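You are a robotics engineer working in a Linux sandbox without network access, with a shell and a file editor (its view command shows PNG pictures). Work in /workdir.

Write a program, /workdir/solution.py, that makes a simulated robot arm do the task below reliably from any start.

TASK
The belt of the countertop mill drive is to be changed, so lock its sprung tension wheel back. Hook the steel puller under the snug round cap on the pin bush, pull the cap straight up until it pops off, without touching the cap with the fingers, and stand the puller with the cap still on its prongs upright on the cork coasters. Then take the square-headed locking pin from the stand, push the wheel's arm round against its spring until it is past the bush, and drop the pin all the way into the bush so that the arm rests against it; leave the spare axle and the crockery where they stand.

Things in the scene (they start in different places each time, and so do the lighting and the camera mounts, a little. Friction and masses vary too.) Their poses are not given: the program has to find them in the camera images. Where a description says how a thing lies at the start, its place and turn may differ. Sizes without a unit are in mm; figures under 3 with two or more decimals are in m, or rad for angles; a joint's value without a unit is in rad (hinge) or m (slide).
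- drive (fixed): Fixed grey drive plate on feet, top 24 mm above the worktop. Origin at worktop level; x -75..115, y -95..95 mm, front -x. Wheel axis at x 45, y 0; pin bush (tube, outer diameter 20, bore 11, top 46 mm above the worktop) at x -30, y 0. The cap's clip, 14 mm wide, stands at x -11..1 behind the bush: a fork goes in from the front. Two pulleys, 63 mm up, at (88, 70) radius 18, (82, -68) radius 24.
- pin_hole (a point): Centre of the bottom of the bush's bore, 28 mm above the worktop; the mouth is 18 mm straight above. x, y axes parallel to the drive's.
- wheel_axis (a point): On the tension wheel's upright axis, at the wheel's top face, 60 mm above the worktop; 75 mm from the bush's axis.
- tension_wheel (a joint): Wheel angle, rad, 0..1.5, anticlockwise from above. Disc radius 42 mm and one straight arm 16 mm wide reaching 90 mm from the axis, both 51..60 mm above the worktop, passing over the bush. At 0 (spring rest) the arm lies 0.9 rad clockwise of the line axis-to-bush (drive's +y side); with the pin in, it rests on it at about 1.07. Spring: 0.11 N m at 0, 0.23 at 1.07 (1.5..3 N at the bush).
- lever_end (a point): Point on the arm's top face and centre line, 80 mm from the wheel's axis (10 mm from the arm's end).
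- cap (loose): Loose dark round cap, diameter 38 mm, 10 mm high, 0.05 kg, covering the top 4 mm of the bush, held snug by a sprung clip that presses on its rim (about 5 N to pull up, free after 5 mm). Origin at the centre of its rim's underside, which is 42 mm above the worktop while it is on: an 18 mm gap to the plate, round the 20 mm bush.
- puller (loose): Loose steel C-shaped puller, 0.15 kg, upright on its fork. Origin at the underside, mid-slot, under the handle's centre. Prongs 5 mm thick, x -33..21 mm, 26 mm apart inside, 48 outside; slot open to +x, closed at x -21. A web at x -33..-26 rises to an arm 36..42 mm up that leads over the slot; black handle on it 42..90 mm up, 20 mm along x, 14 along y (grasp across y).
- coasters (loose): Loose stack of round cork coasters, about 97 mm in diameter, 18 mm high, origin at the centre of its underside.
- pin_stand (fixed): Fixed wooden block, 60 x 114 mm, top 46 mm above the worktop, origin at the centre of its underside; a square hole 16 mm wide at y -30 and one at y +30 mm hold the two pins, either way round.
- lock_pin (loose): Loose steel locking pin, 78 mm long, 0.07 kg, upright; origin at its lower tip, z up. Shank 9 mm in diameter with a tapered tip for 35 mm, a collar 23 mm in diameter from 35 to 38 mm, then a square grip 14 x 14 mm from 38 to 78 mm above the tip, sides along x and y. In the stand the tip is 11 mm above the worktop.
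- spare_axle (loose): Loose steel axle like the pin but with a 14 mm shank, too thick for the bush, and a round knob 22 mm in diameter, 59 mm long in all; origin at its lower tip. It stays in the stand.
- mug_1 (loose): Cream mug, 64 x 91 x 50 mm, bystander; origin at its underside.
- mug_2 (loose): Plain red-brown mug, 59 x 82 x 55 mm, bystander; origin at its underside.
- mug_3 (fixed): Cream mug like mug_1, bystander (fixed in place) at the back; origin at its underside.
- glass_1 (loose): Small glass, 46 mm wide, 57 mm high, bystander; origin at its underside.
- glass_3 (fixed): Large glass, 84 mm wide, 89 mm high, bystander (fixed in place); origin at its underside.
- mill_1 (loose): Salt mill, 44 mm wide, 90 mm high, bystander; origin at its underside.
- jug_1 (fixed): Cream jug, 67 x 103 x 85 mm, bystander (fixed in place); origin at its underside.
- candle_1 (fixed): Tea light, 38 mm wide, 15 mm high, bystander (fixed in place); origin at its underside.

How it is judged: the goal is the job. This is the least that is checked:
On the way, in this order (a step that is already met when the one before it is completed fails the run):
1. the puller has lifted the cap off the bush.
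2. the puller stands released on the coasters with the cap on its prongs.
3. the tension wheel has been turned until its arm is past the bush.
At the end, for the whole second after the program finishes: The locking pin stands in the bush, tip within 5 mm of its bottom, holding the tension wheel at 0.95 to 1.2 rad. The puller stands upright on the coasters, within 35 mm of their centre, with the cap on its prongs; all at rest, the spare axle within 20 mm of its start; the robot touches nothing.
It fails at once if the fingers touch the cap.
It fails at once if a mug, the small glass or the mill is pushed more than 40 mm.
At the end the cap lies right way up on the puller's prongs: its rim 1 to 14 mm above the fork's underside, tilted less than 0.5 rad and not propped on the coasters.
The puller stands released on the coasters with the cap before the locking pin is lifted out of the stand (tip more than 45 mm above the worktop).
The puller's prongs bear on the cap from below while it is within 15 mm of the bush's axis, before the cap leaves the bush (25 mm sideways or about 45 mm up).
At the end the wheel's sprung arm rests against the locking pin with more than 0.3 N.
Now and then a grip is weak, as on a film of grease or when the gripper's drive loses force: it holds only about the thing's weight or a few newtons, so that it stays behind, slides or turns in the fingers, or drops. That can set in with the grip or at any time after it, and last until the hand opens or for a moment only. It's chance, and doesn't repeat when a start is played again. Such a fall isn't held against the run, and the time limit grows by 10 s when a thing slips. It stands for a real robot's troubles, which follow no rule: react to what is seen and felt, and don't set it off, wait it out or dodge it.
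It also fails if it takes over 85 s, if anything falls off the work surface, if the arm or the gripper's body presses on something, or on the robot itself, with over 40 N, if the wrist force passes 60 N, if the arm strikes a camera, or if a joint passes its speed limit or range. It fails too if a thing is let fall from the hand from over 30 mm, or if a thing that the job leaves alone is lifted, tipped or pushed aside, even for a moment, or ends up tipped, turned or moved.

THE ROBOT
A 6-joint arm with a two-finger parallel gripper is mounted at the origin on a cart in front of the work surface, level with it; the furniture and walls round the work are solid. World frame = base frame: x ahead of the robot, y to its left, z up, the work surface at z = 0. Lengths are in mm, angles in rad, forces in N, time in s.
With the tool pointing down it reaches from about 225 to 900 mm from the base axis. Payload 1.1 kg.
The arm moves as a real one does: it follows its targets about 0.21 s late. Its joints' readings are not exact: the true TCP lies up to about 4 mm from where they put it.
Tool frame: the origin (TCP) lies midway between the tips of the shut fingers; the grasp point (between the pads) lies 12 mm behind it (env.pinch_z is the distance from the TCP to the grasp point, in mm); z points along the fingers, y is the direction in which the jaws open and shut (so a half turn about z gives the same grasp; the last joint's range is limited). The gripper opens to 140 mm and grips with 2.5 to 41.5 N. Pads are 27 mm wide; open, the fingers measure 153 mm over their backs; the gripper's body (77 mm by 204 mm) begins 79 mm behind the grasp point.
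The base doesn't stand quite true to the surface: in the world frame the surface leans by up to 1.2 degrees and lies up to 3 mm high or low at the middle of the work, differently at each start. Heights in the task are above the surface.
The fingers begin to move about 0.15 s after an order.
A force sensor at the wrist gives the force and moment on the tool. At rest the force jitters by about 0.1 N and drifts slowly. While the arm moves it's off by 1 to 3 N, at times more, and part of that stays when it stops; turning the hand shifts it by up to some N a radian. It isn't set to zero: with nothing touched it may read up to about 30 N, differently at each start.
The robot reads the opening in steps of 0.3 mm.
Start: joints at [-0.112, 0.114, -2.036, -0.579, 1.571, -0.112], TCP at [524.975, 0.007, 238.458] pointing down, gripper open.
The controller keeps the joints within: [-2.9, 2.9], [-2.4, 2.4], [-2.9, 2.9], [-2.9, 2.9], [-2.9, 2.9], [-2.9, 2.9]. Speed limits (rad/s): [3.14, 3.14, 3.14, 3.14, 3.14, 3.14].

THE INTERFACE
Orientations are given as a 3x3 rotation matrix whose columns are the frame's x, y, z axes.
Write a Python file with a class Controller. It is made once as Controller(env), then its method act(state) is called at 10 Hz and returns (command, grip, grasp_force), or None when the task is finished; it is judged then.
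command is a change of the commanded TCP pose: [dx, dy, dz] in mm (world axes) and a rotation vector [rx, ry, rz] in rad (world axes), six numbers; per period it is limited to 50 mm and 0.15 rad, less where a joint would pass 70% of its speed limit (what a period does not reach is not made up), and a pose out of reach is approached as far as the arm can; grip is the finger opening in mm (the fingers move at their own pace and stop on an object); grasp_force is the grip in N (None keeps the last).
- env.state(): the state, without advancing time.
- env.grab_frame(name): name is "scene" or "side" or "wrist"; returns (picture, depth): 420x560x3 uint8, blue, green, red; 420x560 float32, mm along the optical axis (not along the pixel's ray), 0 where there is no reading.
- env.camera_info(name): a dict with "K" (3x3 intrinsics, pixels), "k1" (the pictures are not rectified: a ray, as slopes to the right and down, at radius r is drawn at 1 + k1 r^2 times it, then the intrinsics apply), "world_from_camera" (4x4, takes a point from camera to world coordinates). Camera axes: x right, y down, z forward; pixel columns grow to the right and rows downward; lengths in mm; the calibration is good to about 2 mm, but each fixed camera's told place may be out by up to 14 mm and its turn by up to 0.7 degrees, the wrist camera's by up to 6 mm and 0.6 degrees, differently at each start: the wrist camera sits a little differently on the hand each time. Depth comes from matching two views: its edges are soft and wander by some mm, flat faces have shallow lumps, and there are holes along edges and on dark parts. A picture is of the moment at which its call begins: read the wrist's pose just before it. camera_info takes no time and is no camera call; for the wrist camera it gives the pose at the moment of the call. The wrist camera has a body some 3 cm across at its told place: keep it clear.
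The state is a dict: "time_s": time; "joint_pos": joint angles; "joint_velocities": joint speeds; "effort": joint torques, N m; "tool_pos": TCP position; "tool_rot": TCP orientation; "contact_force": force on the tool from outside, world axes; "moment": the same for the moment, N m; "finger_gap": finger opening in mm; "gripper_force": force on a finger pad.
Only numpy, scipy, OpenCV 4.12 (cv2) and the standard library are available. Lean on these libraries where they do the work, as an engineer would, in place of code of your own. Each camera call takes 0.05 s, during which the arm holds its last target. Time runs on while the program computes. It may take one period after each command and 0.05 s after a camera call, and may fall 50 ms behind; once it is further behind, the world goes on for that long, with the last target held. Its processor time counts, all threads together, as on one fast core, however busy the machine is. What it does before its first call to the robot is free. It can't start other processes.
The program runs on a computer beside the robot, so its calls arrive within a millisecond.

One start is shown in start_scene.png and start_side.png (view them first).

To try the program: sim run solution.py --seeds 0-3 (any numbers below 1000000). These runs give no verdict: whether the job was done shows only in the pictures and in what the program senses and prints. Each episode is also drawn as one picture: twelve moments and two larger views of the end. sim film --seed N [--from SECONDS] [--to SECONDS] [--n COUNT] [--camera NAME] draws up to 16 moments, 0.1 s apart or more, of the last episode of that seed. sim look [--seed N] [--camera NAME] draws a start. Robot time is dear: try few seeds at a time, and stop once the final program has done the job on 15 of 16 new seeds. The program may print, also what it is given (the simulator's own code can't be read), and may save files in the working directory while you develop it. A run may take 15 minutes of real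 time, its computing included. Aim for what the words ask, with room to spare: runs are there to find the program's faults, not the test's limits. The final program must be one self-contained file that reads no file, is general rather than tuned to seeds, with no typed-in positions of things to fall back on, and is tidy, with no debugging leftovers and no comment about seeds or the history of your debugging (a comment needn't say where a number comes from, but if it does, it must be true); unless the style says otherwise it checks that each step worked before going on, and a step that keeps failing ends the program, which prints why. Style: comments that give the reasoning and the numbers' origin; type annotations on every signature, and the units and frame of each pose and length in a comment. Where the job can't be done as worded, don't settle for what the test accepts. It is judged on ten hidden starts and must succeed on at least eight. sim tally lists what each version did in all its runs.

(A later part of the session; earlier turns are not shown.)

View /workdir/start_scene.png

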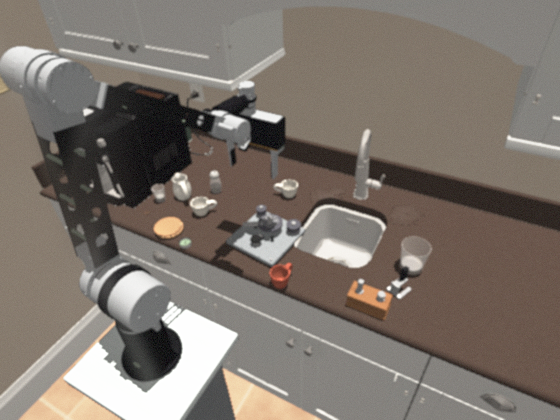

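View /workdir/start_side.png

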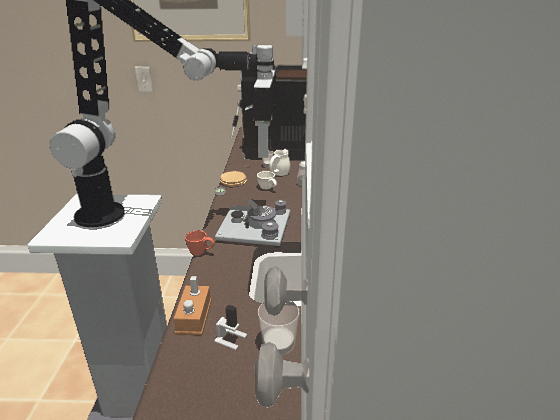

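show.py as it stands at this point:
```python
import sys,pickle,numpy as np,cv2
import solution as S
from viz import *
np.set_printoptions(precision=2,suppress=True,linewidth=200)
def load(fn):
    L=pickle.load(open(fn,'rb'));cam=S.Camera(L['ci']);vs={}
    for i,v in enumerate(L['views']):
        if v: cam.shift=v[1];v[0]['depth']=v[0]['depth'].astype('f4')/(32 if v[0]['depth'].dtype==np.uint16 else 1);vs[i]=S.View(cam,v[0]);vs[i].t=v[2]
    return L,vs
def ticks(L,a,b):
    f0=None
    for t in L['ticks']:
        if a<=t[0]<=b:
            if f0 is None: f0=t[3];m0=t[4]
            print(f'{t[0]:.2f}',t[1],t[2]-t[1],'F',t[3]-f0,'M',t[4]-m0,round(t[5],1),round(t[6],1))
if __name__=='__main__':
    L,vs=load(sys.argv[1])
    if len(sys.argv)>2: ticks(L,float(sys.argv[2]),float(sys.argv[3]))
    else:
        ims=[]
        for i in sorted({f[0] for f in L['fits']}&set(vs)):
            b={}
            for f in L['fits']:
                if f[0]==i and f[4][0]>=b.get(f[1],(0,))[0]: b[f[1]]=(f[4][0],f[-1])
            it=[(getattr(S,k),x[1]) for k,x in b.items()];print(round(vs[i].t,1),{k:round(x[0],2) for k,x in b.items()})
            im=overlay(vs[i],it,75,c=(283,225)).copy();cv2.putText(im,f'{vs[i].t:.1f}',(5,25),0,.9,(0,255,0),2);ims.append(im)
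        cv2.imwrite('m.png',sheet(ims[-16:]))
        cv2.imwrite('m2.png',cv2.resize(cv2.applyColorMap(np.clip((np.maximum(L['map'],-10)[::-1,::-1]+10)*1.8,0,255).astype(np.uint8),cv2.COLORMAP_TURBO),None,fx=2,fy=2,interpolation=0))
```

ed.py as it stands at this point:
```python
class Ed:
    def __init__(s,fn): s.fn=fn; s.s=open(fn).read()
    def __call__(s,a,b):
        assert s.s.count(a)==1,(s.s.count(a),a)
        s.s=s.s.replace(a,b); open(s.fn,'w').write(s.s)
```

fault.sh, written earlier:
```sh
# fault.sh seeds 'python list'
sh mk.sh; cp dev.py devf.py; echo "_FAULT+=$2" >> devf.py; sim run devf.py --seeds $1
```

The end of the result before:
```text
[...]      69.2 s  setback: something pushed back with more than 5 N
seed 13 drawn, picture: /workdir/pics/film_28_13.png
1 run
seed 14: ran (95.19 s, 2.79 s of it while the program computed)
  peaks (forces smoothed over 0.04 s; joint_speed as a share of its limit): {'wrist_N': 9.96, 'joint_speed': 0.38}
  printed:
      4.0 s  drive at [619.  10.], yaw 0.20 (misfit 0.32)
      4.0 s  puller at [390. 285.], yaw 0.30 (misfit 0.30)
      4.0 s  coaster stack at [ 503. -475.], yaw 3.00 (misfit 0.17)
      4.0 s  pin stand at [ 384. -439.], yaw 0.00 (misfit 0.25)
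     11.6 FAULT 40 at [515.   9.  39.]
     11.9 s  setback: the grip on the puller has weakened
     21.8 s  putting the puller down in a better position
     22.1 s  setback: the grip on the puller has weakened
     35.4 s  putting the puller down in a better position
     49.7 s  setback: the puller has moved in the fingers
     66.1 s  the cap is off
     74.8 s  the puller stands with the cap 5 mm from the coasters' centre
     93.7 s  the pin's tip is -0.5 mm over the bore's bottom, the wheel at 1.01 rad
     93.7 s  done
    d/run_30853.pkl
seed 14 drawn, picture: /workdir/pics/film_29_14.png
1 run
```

```bash
cd /workdir; python3 show.py d/run_30407.pkl; cp m.png m3.png; python3 show.py d/run_30853.pkl 21 23.5; sim film --seed 14 --from 13 --to 58 --n 16 --camera wrist; sim film --seed 13 --from 50 --to 70.2 --n 16 --camera wrist; python3 -c "
import cv2,numpy as np,glob,os
a=[cv2.imread(f) for f in sorted(glob.glob('pics/part_*'),key=os.path.getmtime)[-2:]]
cv2.imwrite('m.png',np.vstack(a))"
```

View /workdir/m3.png

View /workdir/m.png

```text
0.0 {'DRIVE': np.float64(0.86)}
6.3 {'PULLER': np.float64(0.81)}
8.4 {'PULLER': np.float64(0.85)}
13.3 {'DRIVE': np.float64(0.9)}
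13.9 {'PULLER': np.float64(0.86)}
16.9 {'PULLER': np.float64(0.0)}
17.8 {'PULLER': np.float64(0.24)}
21.09 [436.68 -45.13  19.91] [ 0.1  -0.   -1.02] F [0. 0. 0.] M [0. 0. 0.] 33.8 0.0
21.19 [436.67 -45.13  19.23] [ 0.11 -0.   -0.44] F [-0.13 -0.08 -0.03] M [ 0.01  0.   -0.  ] 33.8 0.0
21.29 [436.64 -45.12  18.74] [ 0.14 -0.01  0.04] F [-0.21 -0.05  0.06] M [ 0.   -0.   -0.01] 33.8 0.0
21.39 [436.66 -45.12  18.55] [ 0.12 -0.01  0.24] F [ 0.11 -0.03  0.12] M [ 0.    0.   -0.02] 33.8 0.0
21.49 [436.69 -45.13  18.49] [ 0.09 -0.    0.3 ] F [ 0.16 -0.07 -0.04] M [-0. -0. -0.] 33.8 0.0
21.59 [436.71 -45.14  18.5 ] [0.07 0.   0.29] F [ 0.08 -0.07 -0.12] M [ 0.    0.01 -0.01] 29.1 0.0
21.69 [436.76 -45.16  18.54] [0.02 0.03 0.25] F [ 0.04 -0.4   0.34] M [-0.04  0.03 -0.02] 13.7 40.0
21.79 [436.75 -45.16  18.53] [0.03 0.03 0.26] F [-0.13 -0.22  0.19] M [-0.04  0.01 -0.01] 13.7 40.0
22.14 [436.75 -45.13  18.56] [0.03 0.   5.48] F [ 0.3  -0.3  -0.84] M [-0.05 -0.05 -0.01] 14.1 10.0
22.24 [436.41 -44.99  19.62] [ 0.34 -0.15 -1.06] F [-0.27  0.2  -0.89] M [ 0.02  0.01 -0.  ] 14.1 10.0
22.34 [436.6  -45.03  20.06] [ 0.15 -0.1  -1.5 ] F [ 0.09 -0.47 -0.2 ] M [-0.03 -0.02 -0.01] 14.1 10.0
22.44 [436.74 -45.07  19.48] [ 0.01 -0.06 -0.92] F [-0.62 -0.02  0.51] M [-0.01  0.07 -0.  ] 14.1 10.0
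22.54 [436.82 -45.09  18.96] [-0.07 -0.05 -0.4 ] F [-0.23  0.06  0.64] M [0.   0.07 0.  ] 14.1 10.0
22.64 [436.82 -45.09  18.65] [-0.07 -0.05 -0.1 ] F [-0.32 -0.2   0.65] M [ 0.    0.06 -0.  ] 14.1 10.0
22.99 [436.81 -45.09  18.41] [-0.06 -0.05  5.39] F [ 0.16 -0.1  -0.45] M [-0.03 -0.02 -0.01] 14.1 10.0
23.14 [436.23 -44.94  20.87] [ 0.52 -0.19 11.34] F [-0.27  0.15 -1.49] M [-0.01 -0.04 -0.  ] 14.1 10.0
23.29 [436.09 -44.91  27.55] [ 0.66 -0.22  7.8 ] F [-0.34 -0.11 -1.29] M [-0.03  0.02 -0.  ] 13.7 40.0
23.44 [436.1  -44.94  32.57] [ 1.2  -0.88  2.76] F [-0.69 -0.07 -1.67] M [-0.03  0.03 -0.01] 13.7 40.0
picture: /workdir/pics/part_7_14.png
picture: /workdir/pics/part_8_13.png
```

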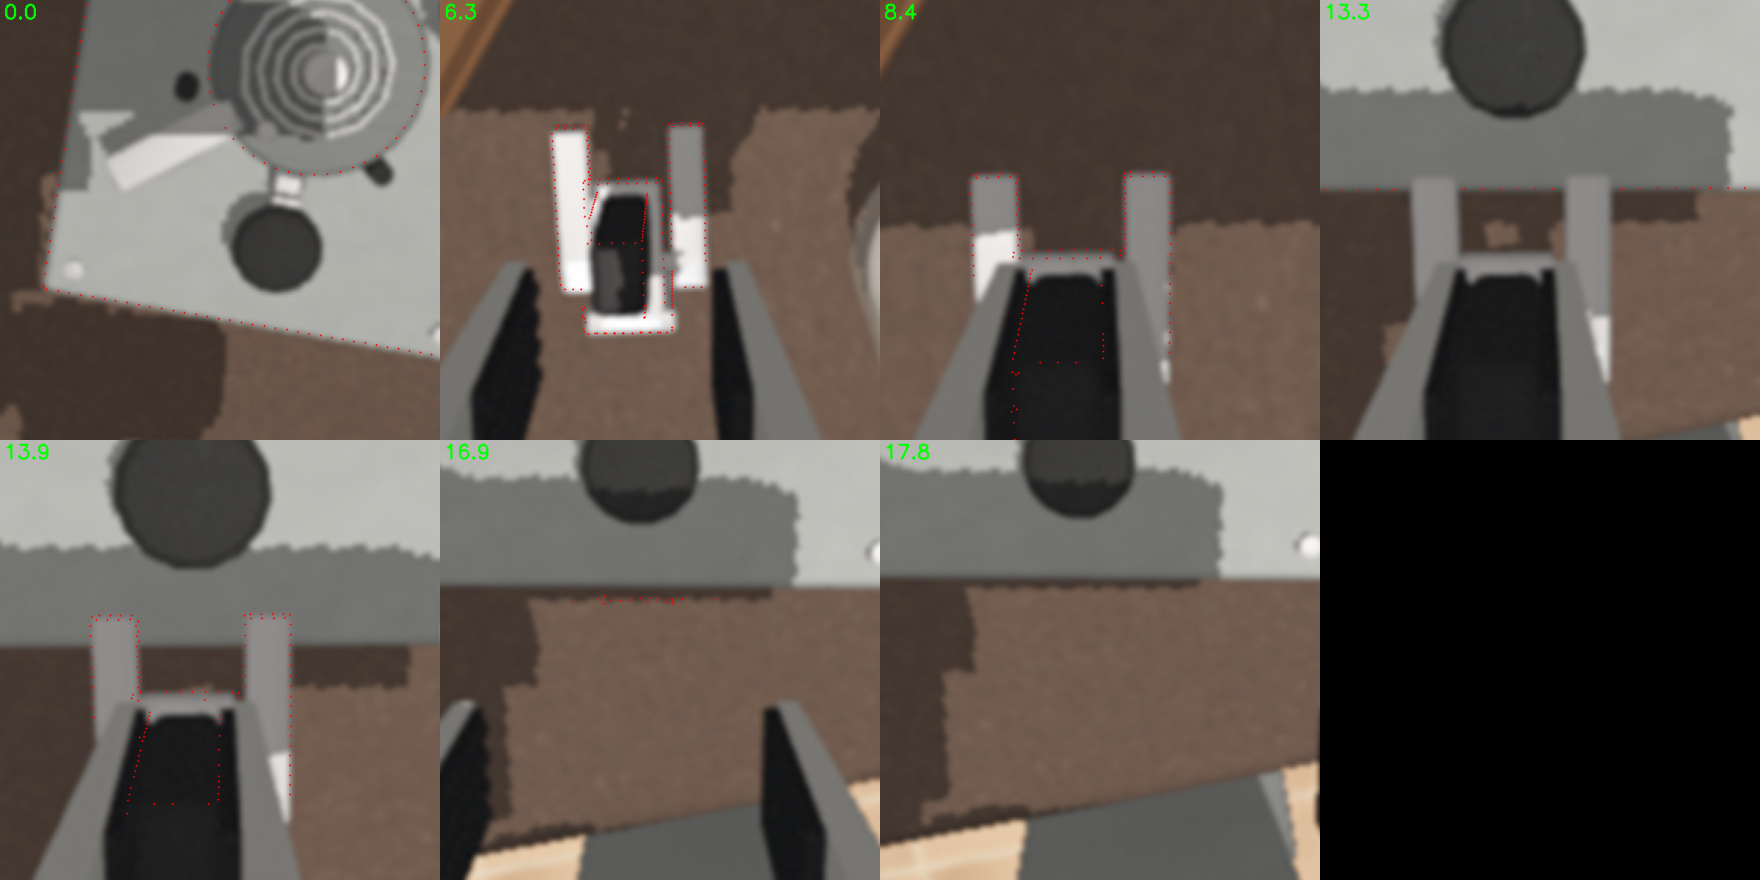

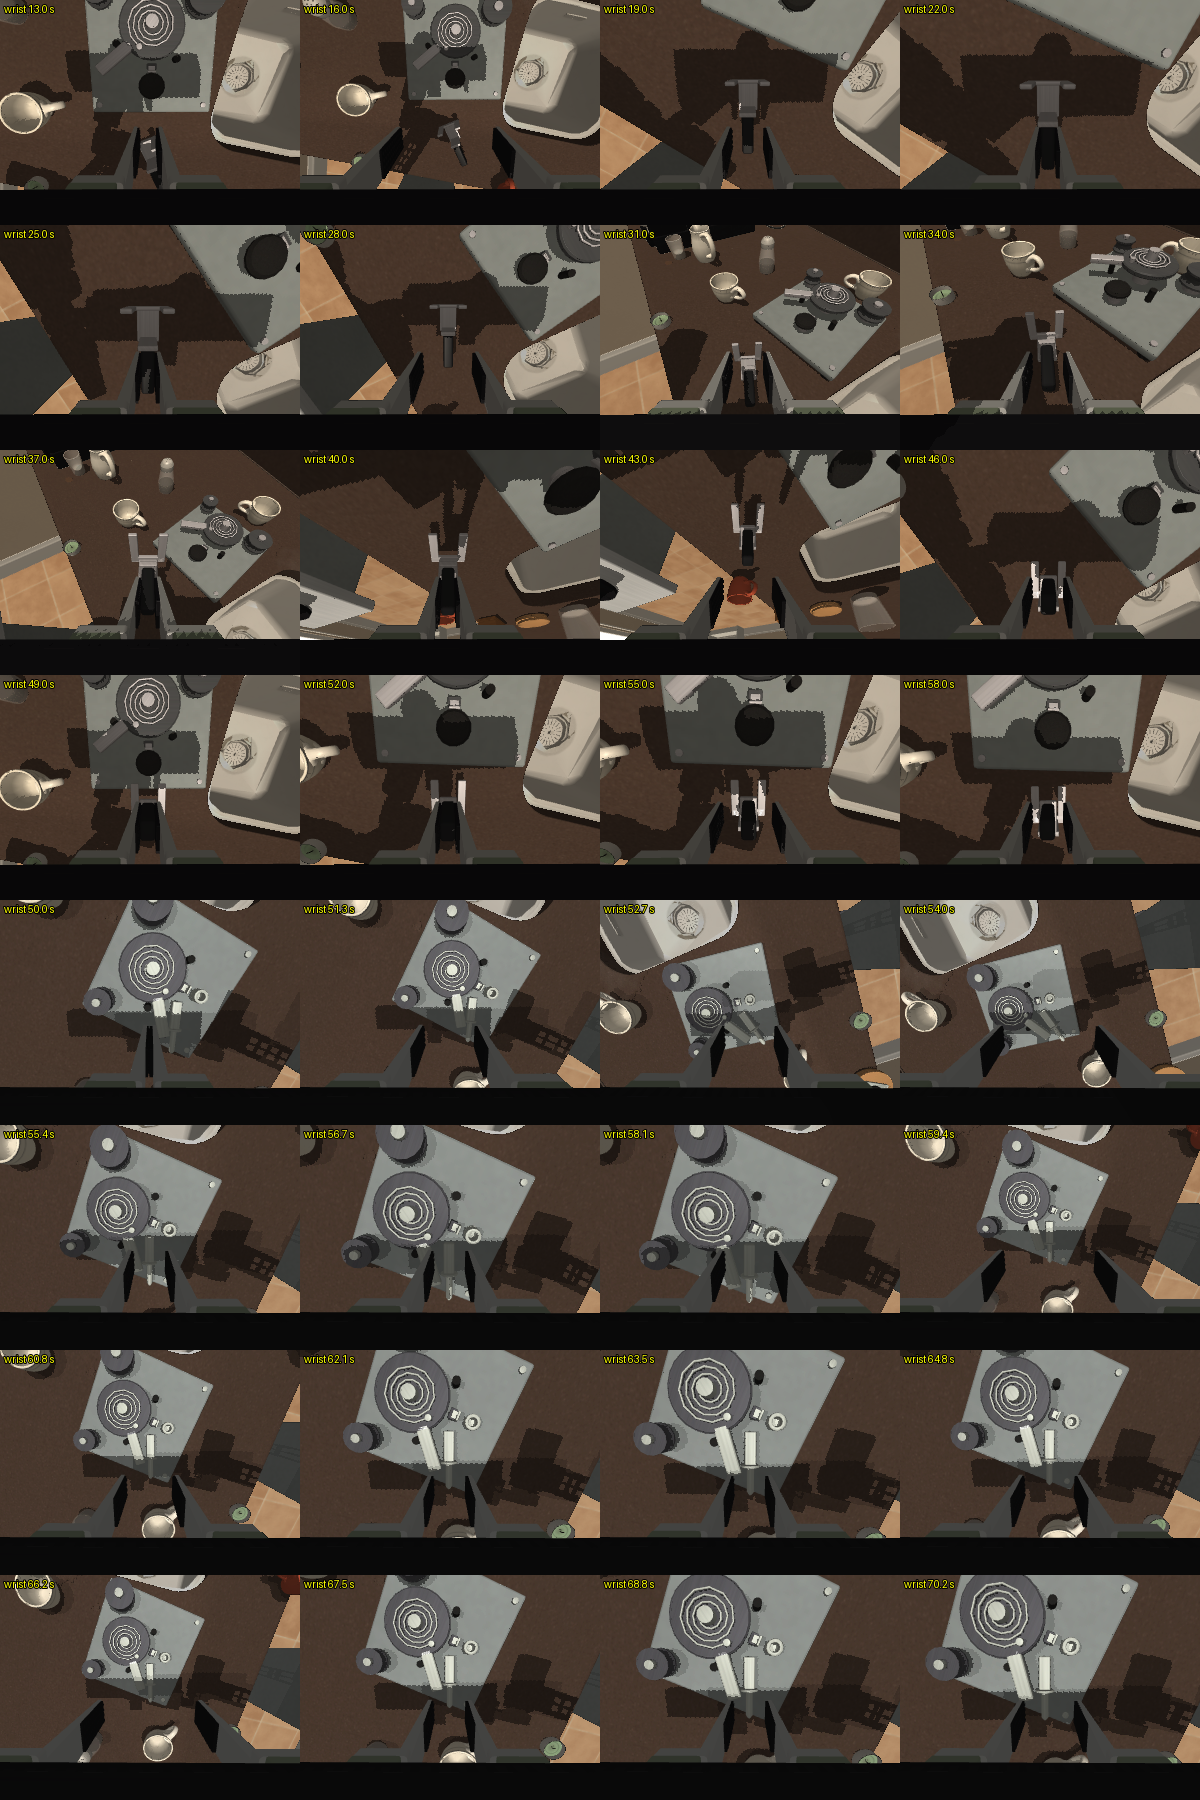

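```bash
cd /workdir; python3 - <<'E'
from ed import Ed
r=Ed('b_task.py');a=Ed('a_perc.py')
a("FINGERS = Shape(box(-PAD_FRONT, PAD_FRONT, -READY_GAP / 2 - 7, READY_GAP / 2 + 7, -90, 0), step=20)",
"# The open fingers less their last 8 mm, which may come closer to the floor than a map can tell.\nFINGERS = Shape(box(-PAD_FRONT, PAD_FRONT, -READY_GAP / 2 - 7, READY_GAP / 2 + 7, -90, -8), step=20)")
r("rooms[index] -= 40 * (FINGERS.distance(near).min(initial=0) < -3)  # the map's error","rooms[index] -= 50 * (FINGERS.distance(near).min(initial=30) < 2.5)")
r("GRIP_FORCE = 40.0","GRIP_FORCE, OPENING_FORCE = 40.0, 12.0  # opening fingers must not press hard on what is beside them")
r("yield command, self.opening, GRIP_FORCE","yield command, self.opening, OPENING_FORCE if self.opening else GRIP_FORCE")
r("""        if thing.upright:
            choices = [thing.grasps(thing.pose), thing.grasps(thing.pose, (2,))]
        else:
            choices = [[tool] for tool in thing.side_grasps(thing.pose, LEAN, thing.side_z[0])]
            choices += [thing.side_grasps(thing.pose, 0, z) for z in thing.side_z]
        for tools in choices:
            best, room = self.roomiest(tools, to_coordinates(robot.target)[3])
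            if room > (2 if thing.upright else 8):
                break
        else:
            raise Stuck(f"there is no room for the hand at the {thing.name}")
        tool = tools[best]
""","""        tool = self.choose_grasp(thing)
""")
r('''    def pick(self, thing: Thing) -> Steps:
        """Grip the thing where it was last seen: by the working grasp if the hand can take that,
        otherwise by one from which it can be turned round or stood up."""
''','''    def choose_grasp(self, thing: Thing) -> Array:
        """The tool pose (world) of the working grasp if the hand can take that, otherwise of one from
        which the thing can be turned round, stood up or moved into the open."""
        pose, yaw = thing.pose, to_coordinates(self.robot.target)[3]
        if thing.upright:  # as a last resort, trust a gap that is doubtful within the map's error
            choices = [(thing.grasps(pose), 2), (thing.grasps(pose, (2,)), 2), (thing.grasps(pose), -8)]
        else:
            choices = [([tool], 10) for tool in thing.side_grasps(pose, LEAN, thing.side_z[0])]
            choices += [([frame(*aside * tools[0][:3, 1]) @ tool for tool in tools], 10)
                        for aside in (0, 6, -6) for tools in (thing.side_grasps(pose, 0, z) for z in thing.side_z)]
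        ranked = [(tools, needed, *self.roomiest(tools, yaw)) for tools, needed in choices]
        usable = [tools[best] for tools, needed, best, room in ranked if room > needed]
        if not usable:
            raise Stuck(f"there is no room for the hand at the {thing.name}")
        return usable[0 if thing.upright else self.misses % len(usable)]

    def pick(self, thing: Thing) -> Steps:
        """Grip the thing where it was last seen and start watching the grip."""
''')
r("""        tool = self.choose_grasp(thing)
""","""        tool = self.choose_grasp(thing)
        self.misses += 1
""")
r("""        self.load, self.held = thing, inv(robot.tool) @ thing.pose
        if not self.find_load(robot.view()):
            raise Setback(f"the fingers missed the {thing.name}")
""","""        self.load, self.held = thing, inv(robot.tool) @ thing.pose
        self.held[1, 3] = 0  # the jaws have centred it
        if not self.find_load(robot.view()):
            raise Setback(f"the fingers missed the {thing.name}")
        self.misses = 0
""")
r("""        self.load: Thing | None = None
""","""        self.load: Thing | None = None
        self.misses = 0  # failed grasps in a row; each try on a fallen thing takes another grasp
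""")
r("np.arange(-0.9, 1, 0.15))]","np.arange(-1.5, 1.6, 0.15))]")
r("""        if self.load is None or not self.find_load(robot.view()):
            yield from self.release()
            return False
""","""        if self.load is None or not self.find_load(robot.view()):
            if self.load is None or robot.gap < EMPTY_GAP:
                self.load = None
                yield from robot.glide([lifted(robot.target, LOOK_RISE)], 200)
                robot.opening = RELEASE_GAP
            else:
                yield from self.release()
            return False
""")
r('''        fork = inv(self.drive) @ self.puller.pose
        return bool(self.puller.upright and -62 < fork[0, 3] < -15''','''        fork = inv(self.drive) @ self.puller.pose
        return bool(self.puller.upright and outermost < fork[0, 3] < -15''')
r('''    def at_bush(self) -> bool:
        """Whether the puller's fork is round the bush, or straight above that."""''','''    def at_bush(self, outermost: float = -62.0) -> bool:
        """Whether the puller, at any height, faces the bush from no further out than an x (mm, drive's
        frame); by default that is as far as it can stand on the plate."""''')
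r("""        if self.at_bush():
            yield from hand.set_down(self.drive @ frame((inv(self.drive) @ pose)[0, 3], 0, PLATE_TOP))
""","""        if self.at_bush(-62 if self.cap_off else FORK_OUT - 8):
            # Round the bush it stands well on the plate, and a lifted cap comes down on the bush again.
            self.robot.watch = None
            self.see_drive(self.robot.view())
            x, _, z = (inv(self.drive) @ pose)[:3, 3]
            z = FORK_UP if self.cap_off else z if x > FORK_IN - 5 else FORK_Z
            yield from hand.move([self.drive @ frame(at, 0, z) for at in (x, FORK_IN)], 60, 10)
            yield from hand.set_down(self.drive @ frame(FORK_IN, 0, PLATE_TOP))
""")
r("""            yield from hand.carry(self.drive @ frame(FORK_OUT, 0, FORK_UP + 6))
            self.see_drive((yield from robot.look()))
            yield from hand.move([self.drive @ frame(FORK_OUT, 0, FORK_Z)], 70, 8)
        view = yield from robot.look(free=False)
""","""            yield from hand.carry(self.drive @ frame(FORK_OUT, 0, FORK_Z + 6))  # 6: the survey's error
        view = yield from robot.look(free=not self.at_bush())
""")
r("""        if z < CAP_SEAT[2, 3] - PRONG_TOP:
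            if not self.cap_on_bush(view):
""","""        if z < CAP_SEAT[2, 3] - PRONG_TOP or not self.at_bush():
            if not (self.at_bush() or self.cap_on_bush(view)):
""")
r("""            yield from hand.move([self.drive @ frame(x, 0, FORK_Z), self.drive @ frame(FORK_IN, 0, FORK_Z)], 45, 8)
            yield from robot.settle(free=False)
""","""            yield from hand.move([self.drive @ frame(at, 0, FORK_Z) for at in (x, FORK_IN)], 45, 8)
            yield from robot.settle(free=False)
""")
r("self.drive @ frame(FORK_IN, 0, max(z, 46))","self.drive @ frame(FORK_IN, 0, np.clip(z, 46, FORK_UP))")
h=Ed('hook.py')
h("_act=Controller.act","""_ri=Handler.roomiest
def _r(self,tools,yaw):
    b,r=_ri(self,tools,yaw)
    if -20<r<20: print('room',round(r,1),tools[b][:3,3].round())
    return b,r
Handler.roomiest=_r
_act=Controller.act""")
E
rm d/run*; sh fault.sh 10 "[('puller','-90<d[0]<-75 and abs(d[1])<5 and d[2]<58','weak',999),('pin','s.swept and d[1]<45','weak',999)]"; sh fault.sh 13 "[('pin','s.swept and d[1]<35',45,4)]"; sh fault.sh 15 "[('puller','s.cap_off and d[0]<-36','weak',999),('pin','s.swept and d[2]<42','weak',999)]"
```

```text
seed 10: ran (69.21 s, 1.46 s of it while the program computed)
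  peaks (forces smoothed over 0.04 s; joint_speed as a share of its limit): {'wrist_N': 10.68, 'joint_speed': 0.43}
  printed:
      4.0 s  drive at [509. -28.], yaw -0.28 (misfit 0.37)
      4.0 s  puller at [ 447. -461.], yaw 1.40 (misfit 0.26)
      4.0 s  coaster stack at [445. 356.], yaw 1.50 (misfit 0.19)
      4.0 s  pin stand at [ 411. -365.], yaw 2.40 (misfit 0.24)
     13.0 FAULT weak at [429. -22.  46.]
     13.2 s  setback: the grip on the puller has weakened
     24.1 s  the cap is off
     32.1 s  the puller stands with the cap 4 mm from the coasters' centre
     43.2 FAULT weak at [502.  10.  48.]
     43.4 s  setback: the grip on the pin has weakened
     53.8 s  the pin's tip is -0.5 mm over the bore's bottom, the wheel at -0.05 rad
     67.7 s  the pin's tip is -0.4 mm over the bore's bottom, the wheel at 1.01 rad
     67.7 s  done
    d/run_30407.pkl
seed 10 drawn, picture: /workdir/pics/film_30_10.png
1 run
seed 13: ran (74.13 s, 1.93 s of it while the program computed)
  peaks (forces smoothed over 0.04 s; joint_speed as a share of its limit): {'wrist_N': 7.25, 'joint_speed': 0.6}
  printed:
      4.0 s  drive at [581.   7.], yaw -0.18 (misfit 0.33)
      4.0 s  puller at [ 507. -490.], yaw 1.30 (misfit 0.27)
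      4.0 s  coaster stack at [371. 306.], yaw 2.40 (misfit 0.19)
      4.0 s  pin stand at [ 394. -393.], yaw -2.98 (misfit 0.25)
     17.8 s  the cap is off
     25.4 s  the puller stands with the cap 5 mm from the coasters' centre
     37.4 FAULT 45 at [558.  35.  48.]
     37.7 s  setback: the grip on the pin has weakened
     49.7 s  laying the pin where the hand can lean over it
    room 14.1 [459.  35.  12.]
    room 14.1 [459.  35.  12.]
     65.9 s  setback: the pin has moved in the fingers
     67.2 s  setback: the pin has moved in the fingers
     68.5 s  setback: the pin has moved in the fingers
     69.7 s  setback: the pin has moved in the fingers
     70.8 s  setback: the pin has moved in the fingers
     72.0 s  setback: the pin has moved in the fingers
     72.7 s  giving up: locking the wheel failed 8 times
    d/run_29201.pkl
seed 13 drawn, picture: /workdir/pics/film_31_13.png
1 run
seed 15: ran (71.31 s, 1.86 s of it while the program computed)
  peaks (forces smoothed over 0.04 s; joint_speed as a share of its limit): {'wrist_N': 8.82, 'joint_speed': 0.5}
  printed:
      4.0 s  drive at [516.  81.], yaw -0.28 (misfit 0.32)
      4.0 s  puller at [ 417. -327.], yaw -1.48 (misfit 0.24)
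      4.0 s  coaster stack at [ 443. -503.], yaw -3.08 (misfit 0.17)
      4.0 s  pin stand at [382. 283.], yaw 3.10 (misfit 0.24)
      8.7 s  setback: the grip on the puller has weakened
     15.0 s  setback: the grip on the puller has weakened
     30.5 s  the cap is off
     31.0 FAULT weak at [477.  90.  56.]
     31.2 s  setback: the grip on the puller has weakened
     42.1 s  the cap is off
     51.1 s  the puller stands with the cap 5 mm from the coasters' centre
    room 19.0 [384. 314.  54.]
     65.1 FAULT weak at [485.  88.  38.]
     65.2 s  setback: the grip on the pin has weakened
     69.8 s  the pin's tip is -0.6 mm over the bore's bottom, the wheel at 1.01 rad
     69.8 s  done
    d/run_32787.pkl
seed 15 drawn, picture: /workdir/pics/film_32_15.png
1 run
```

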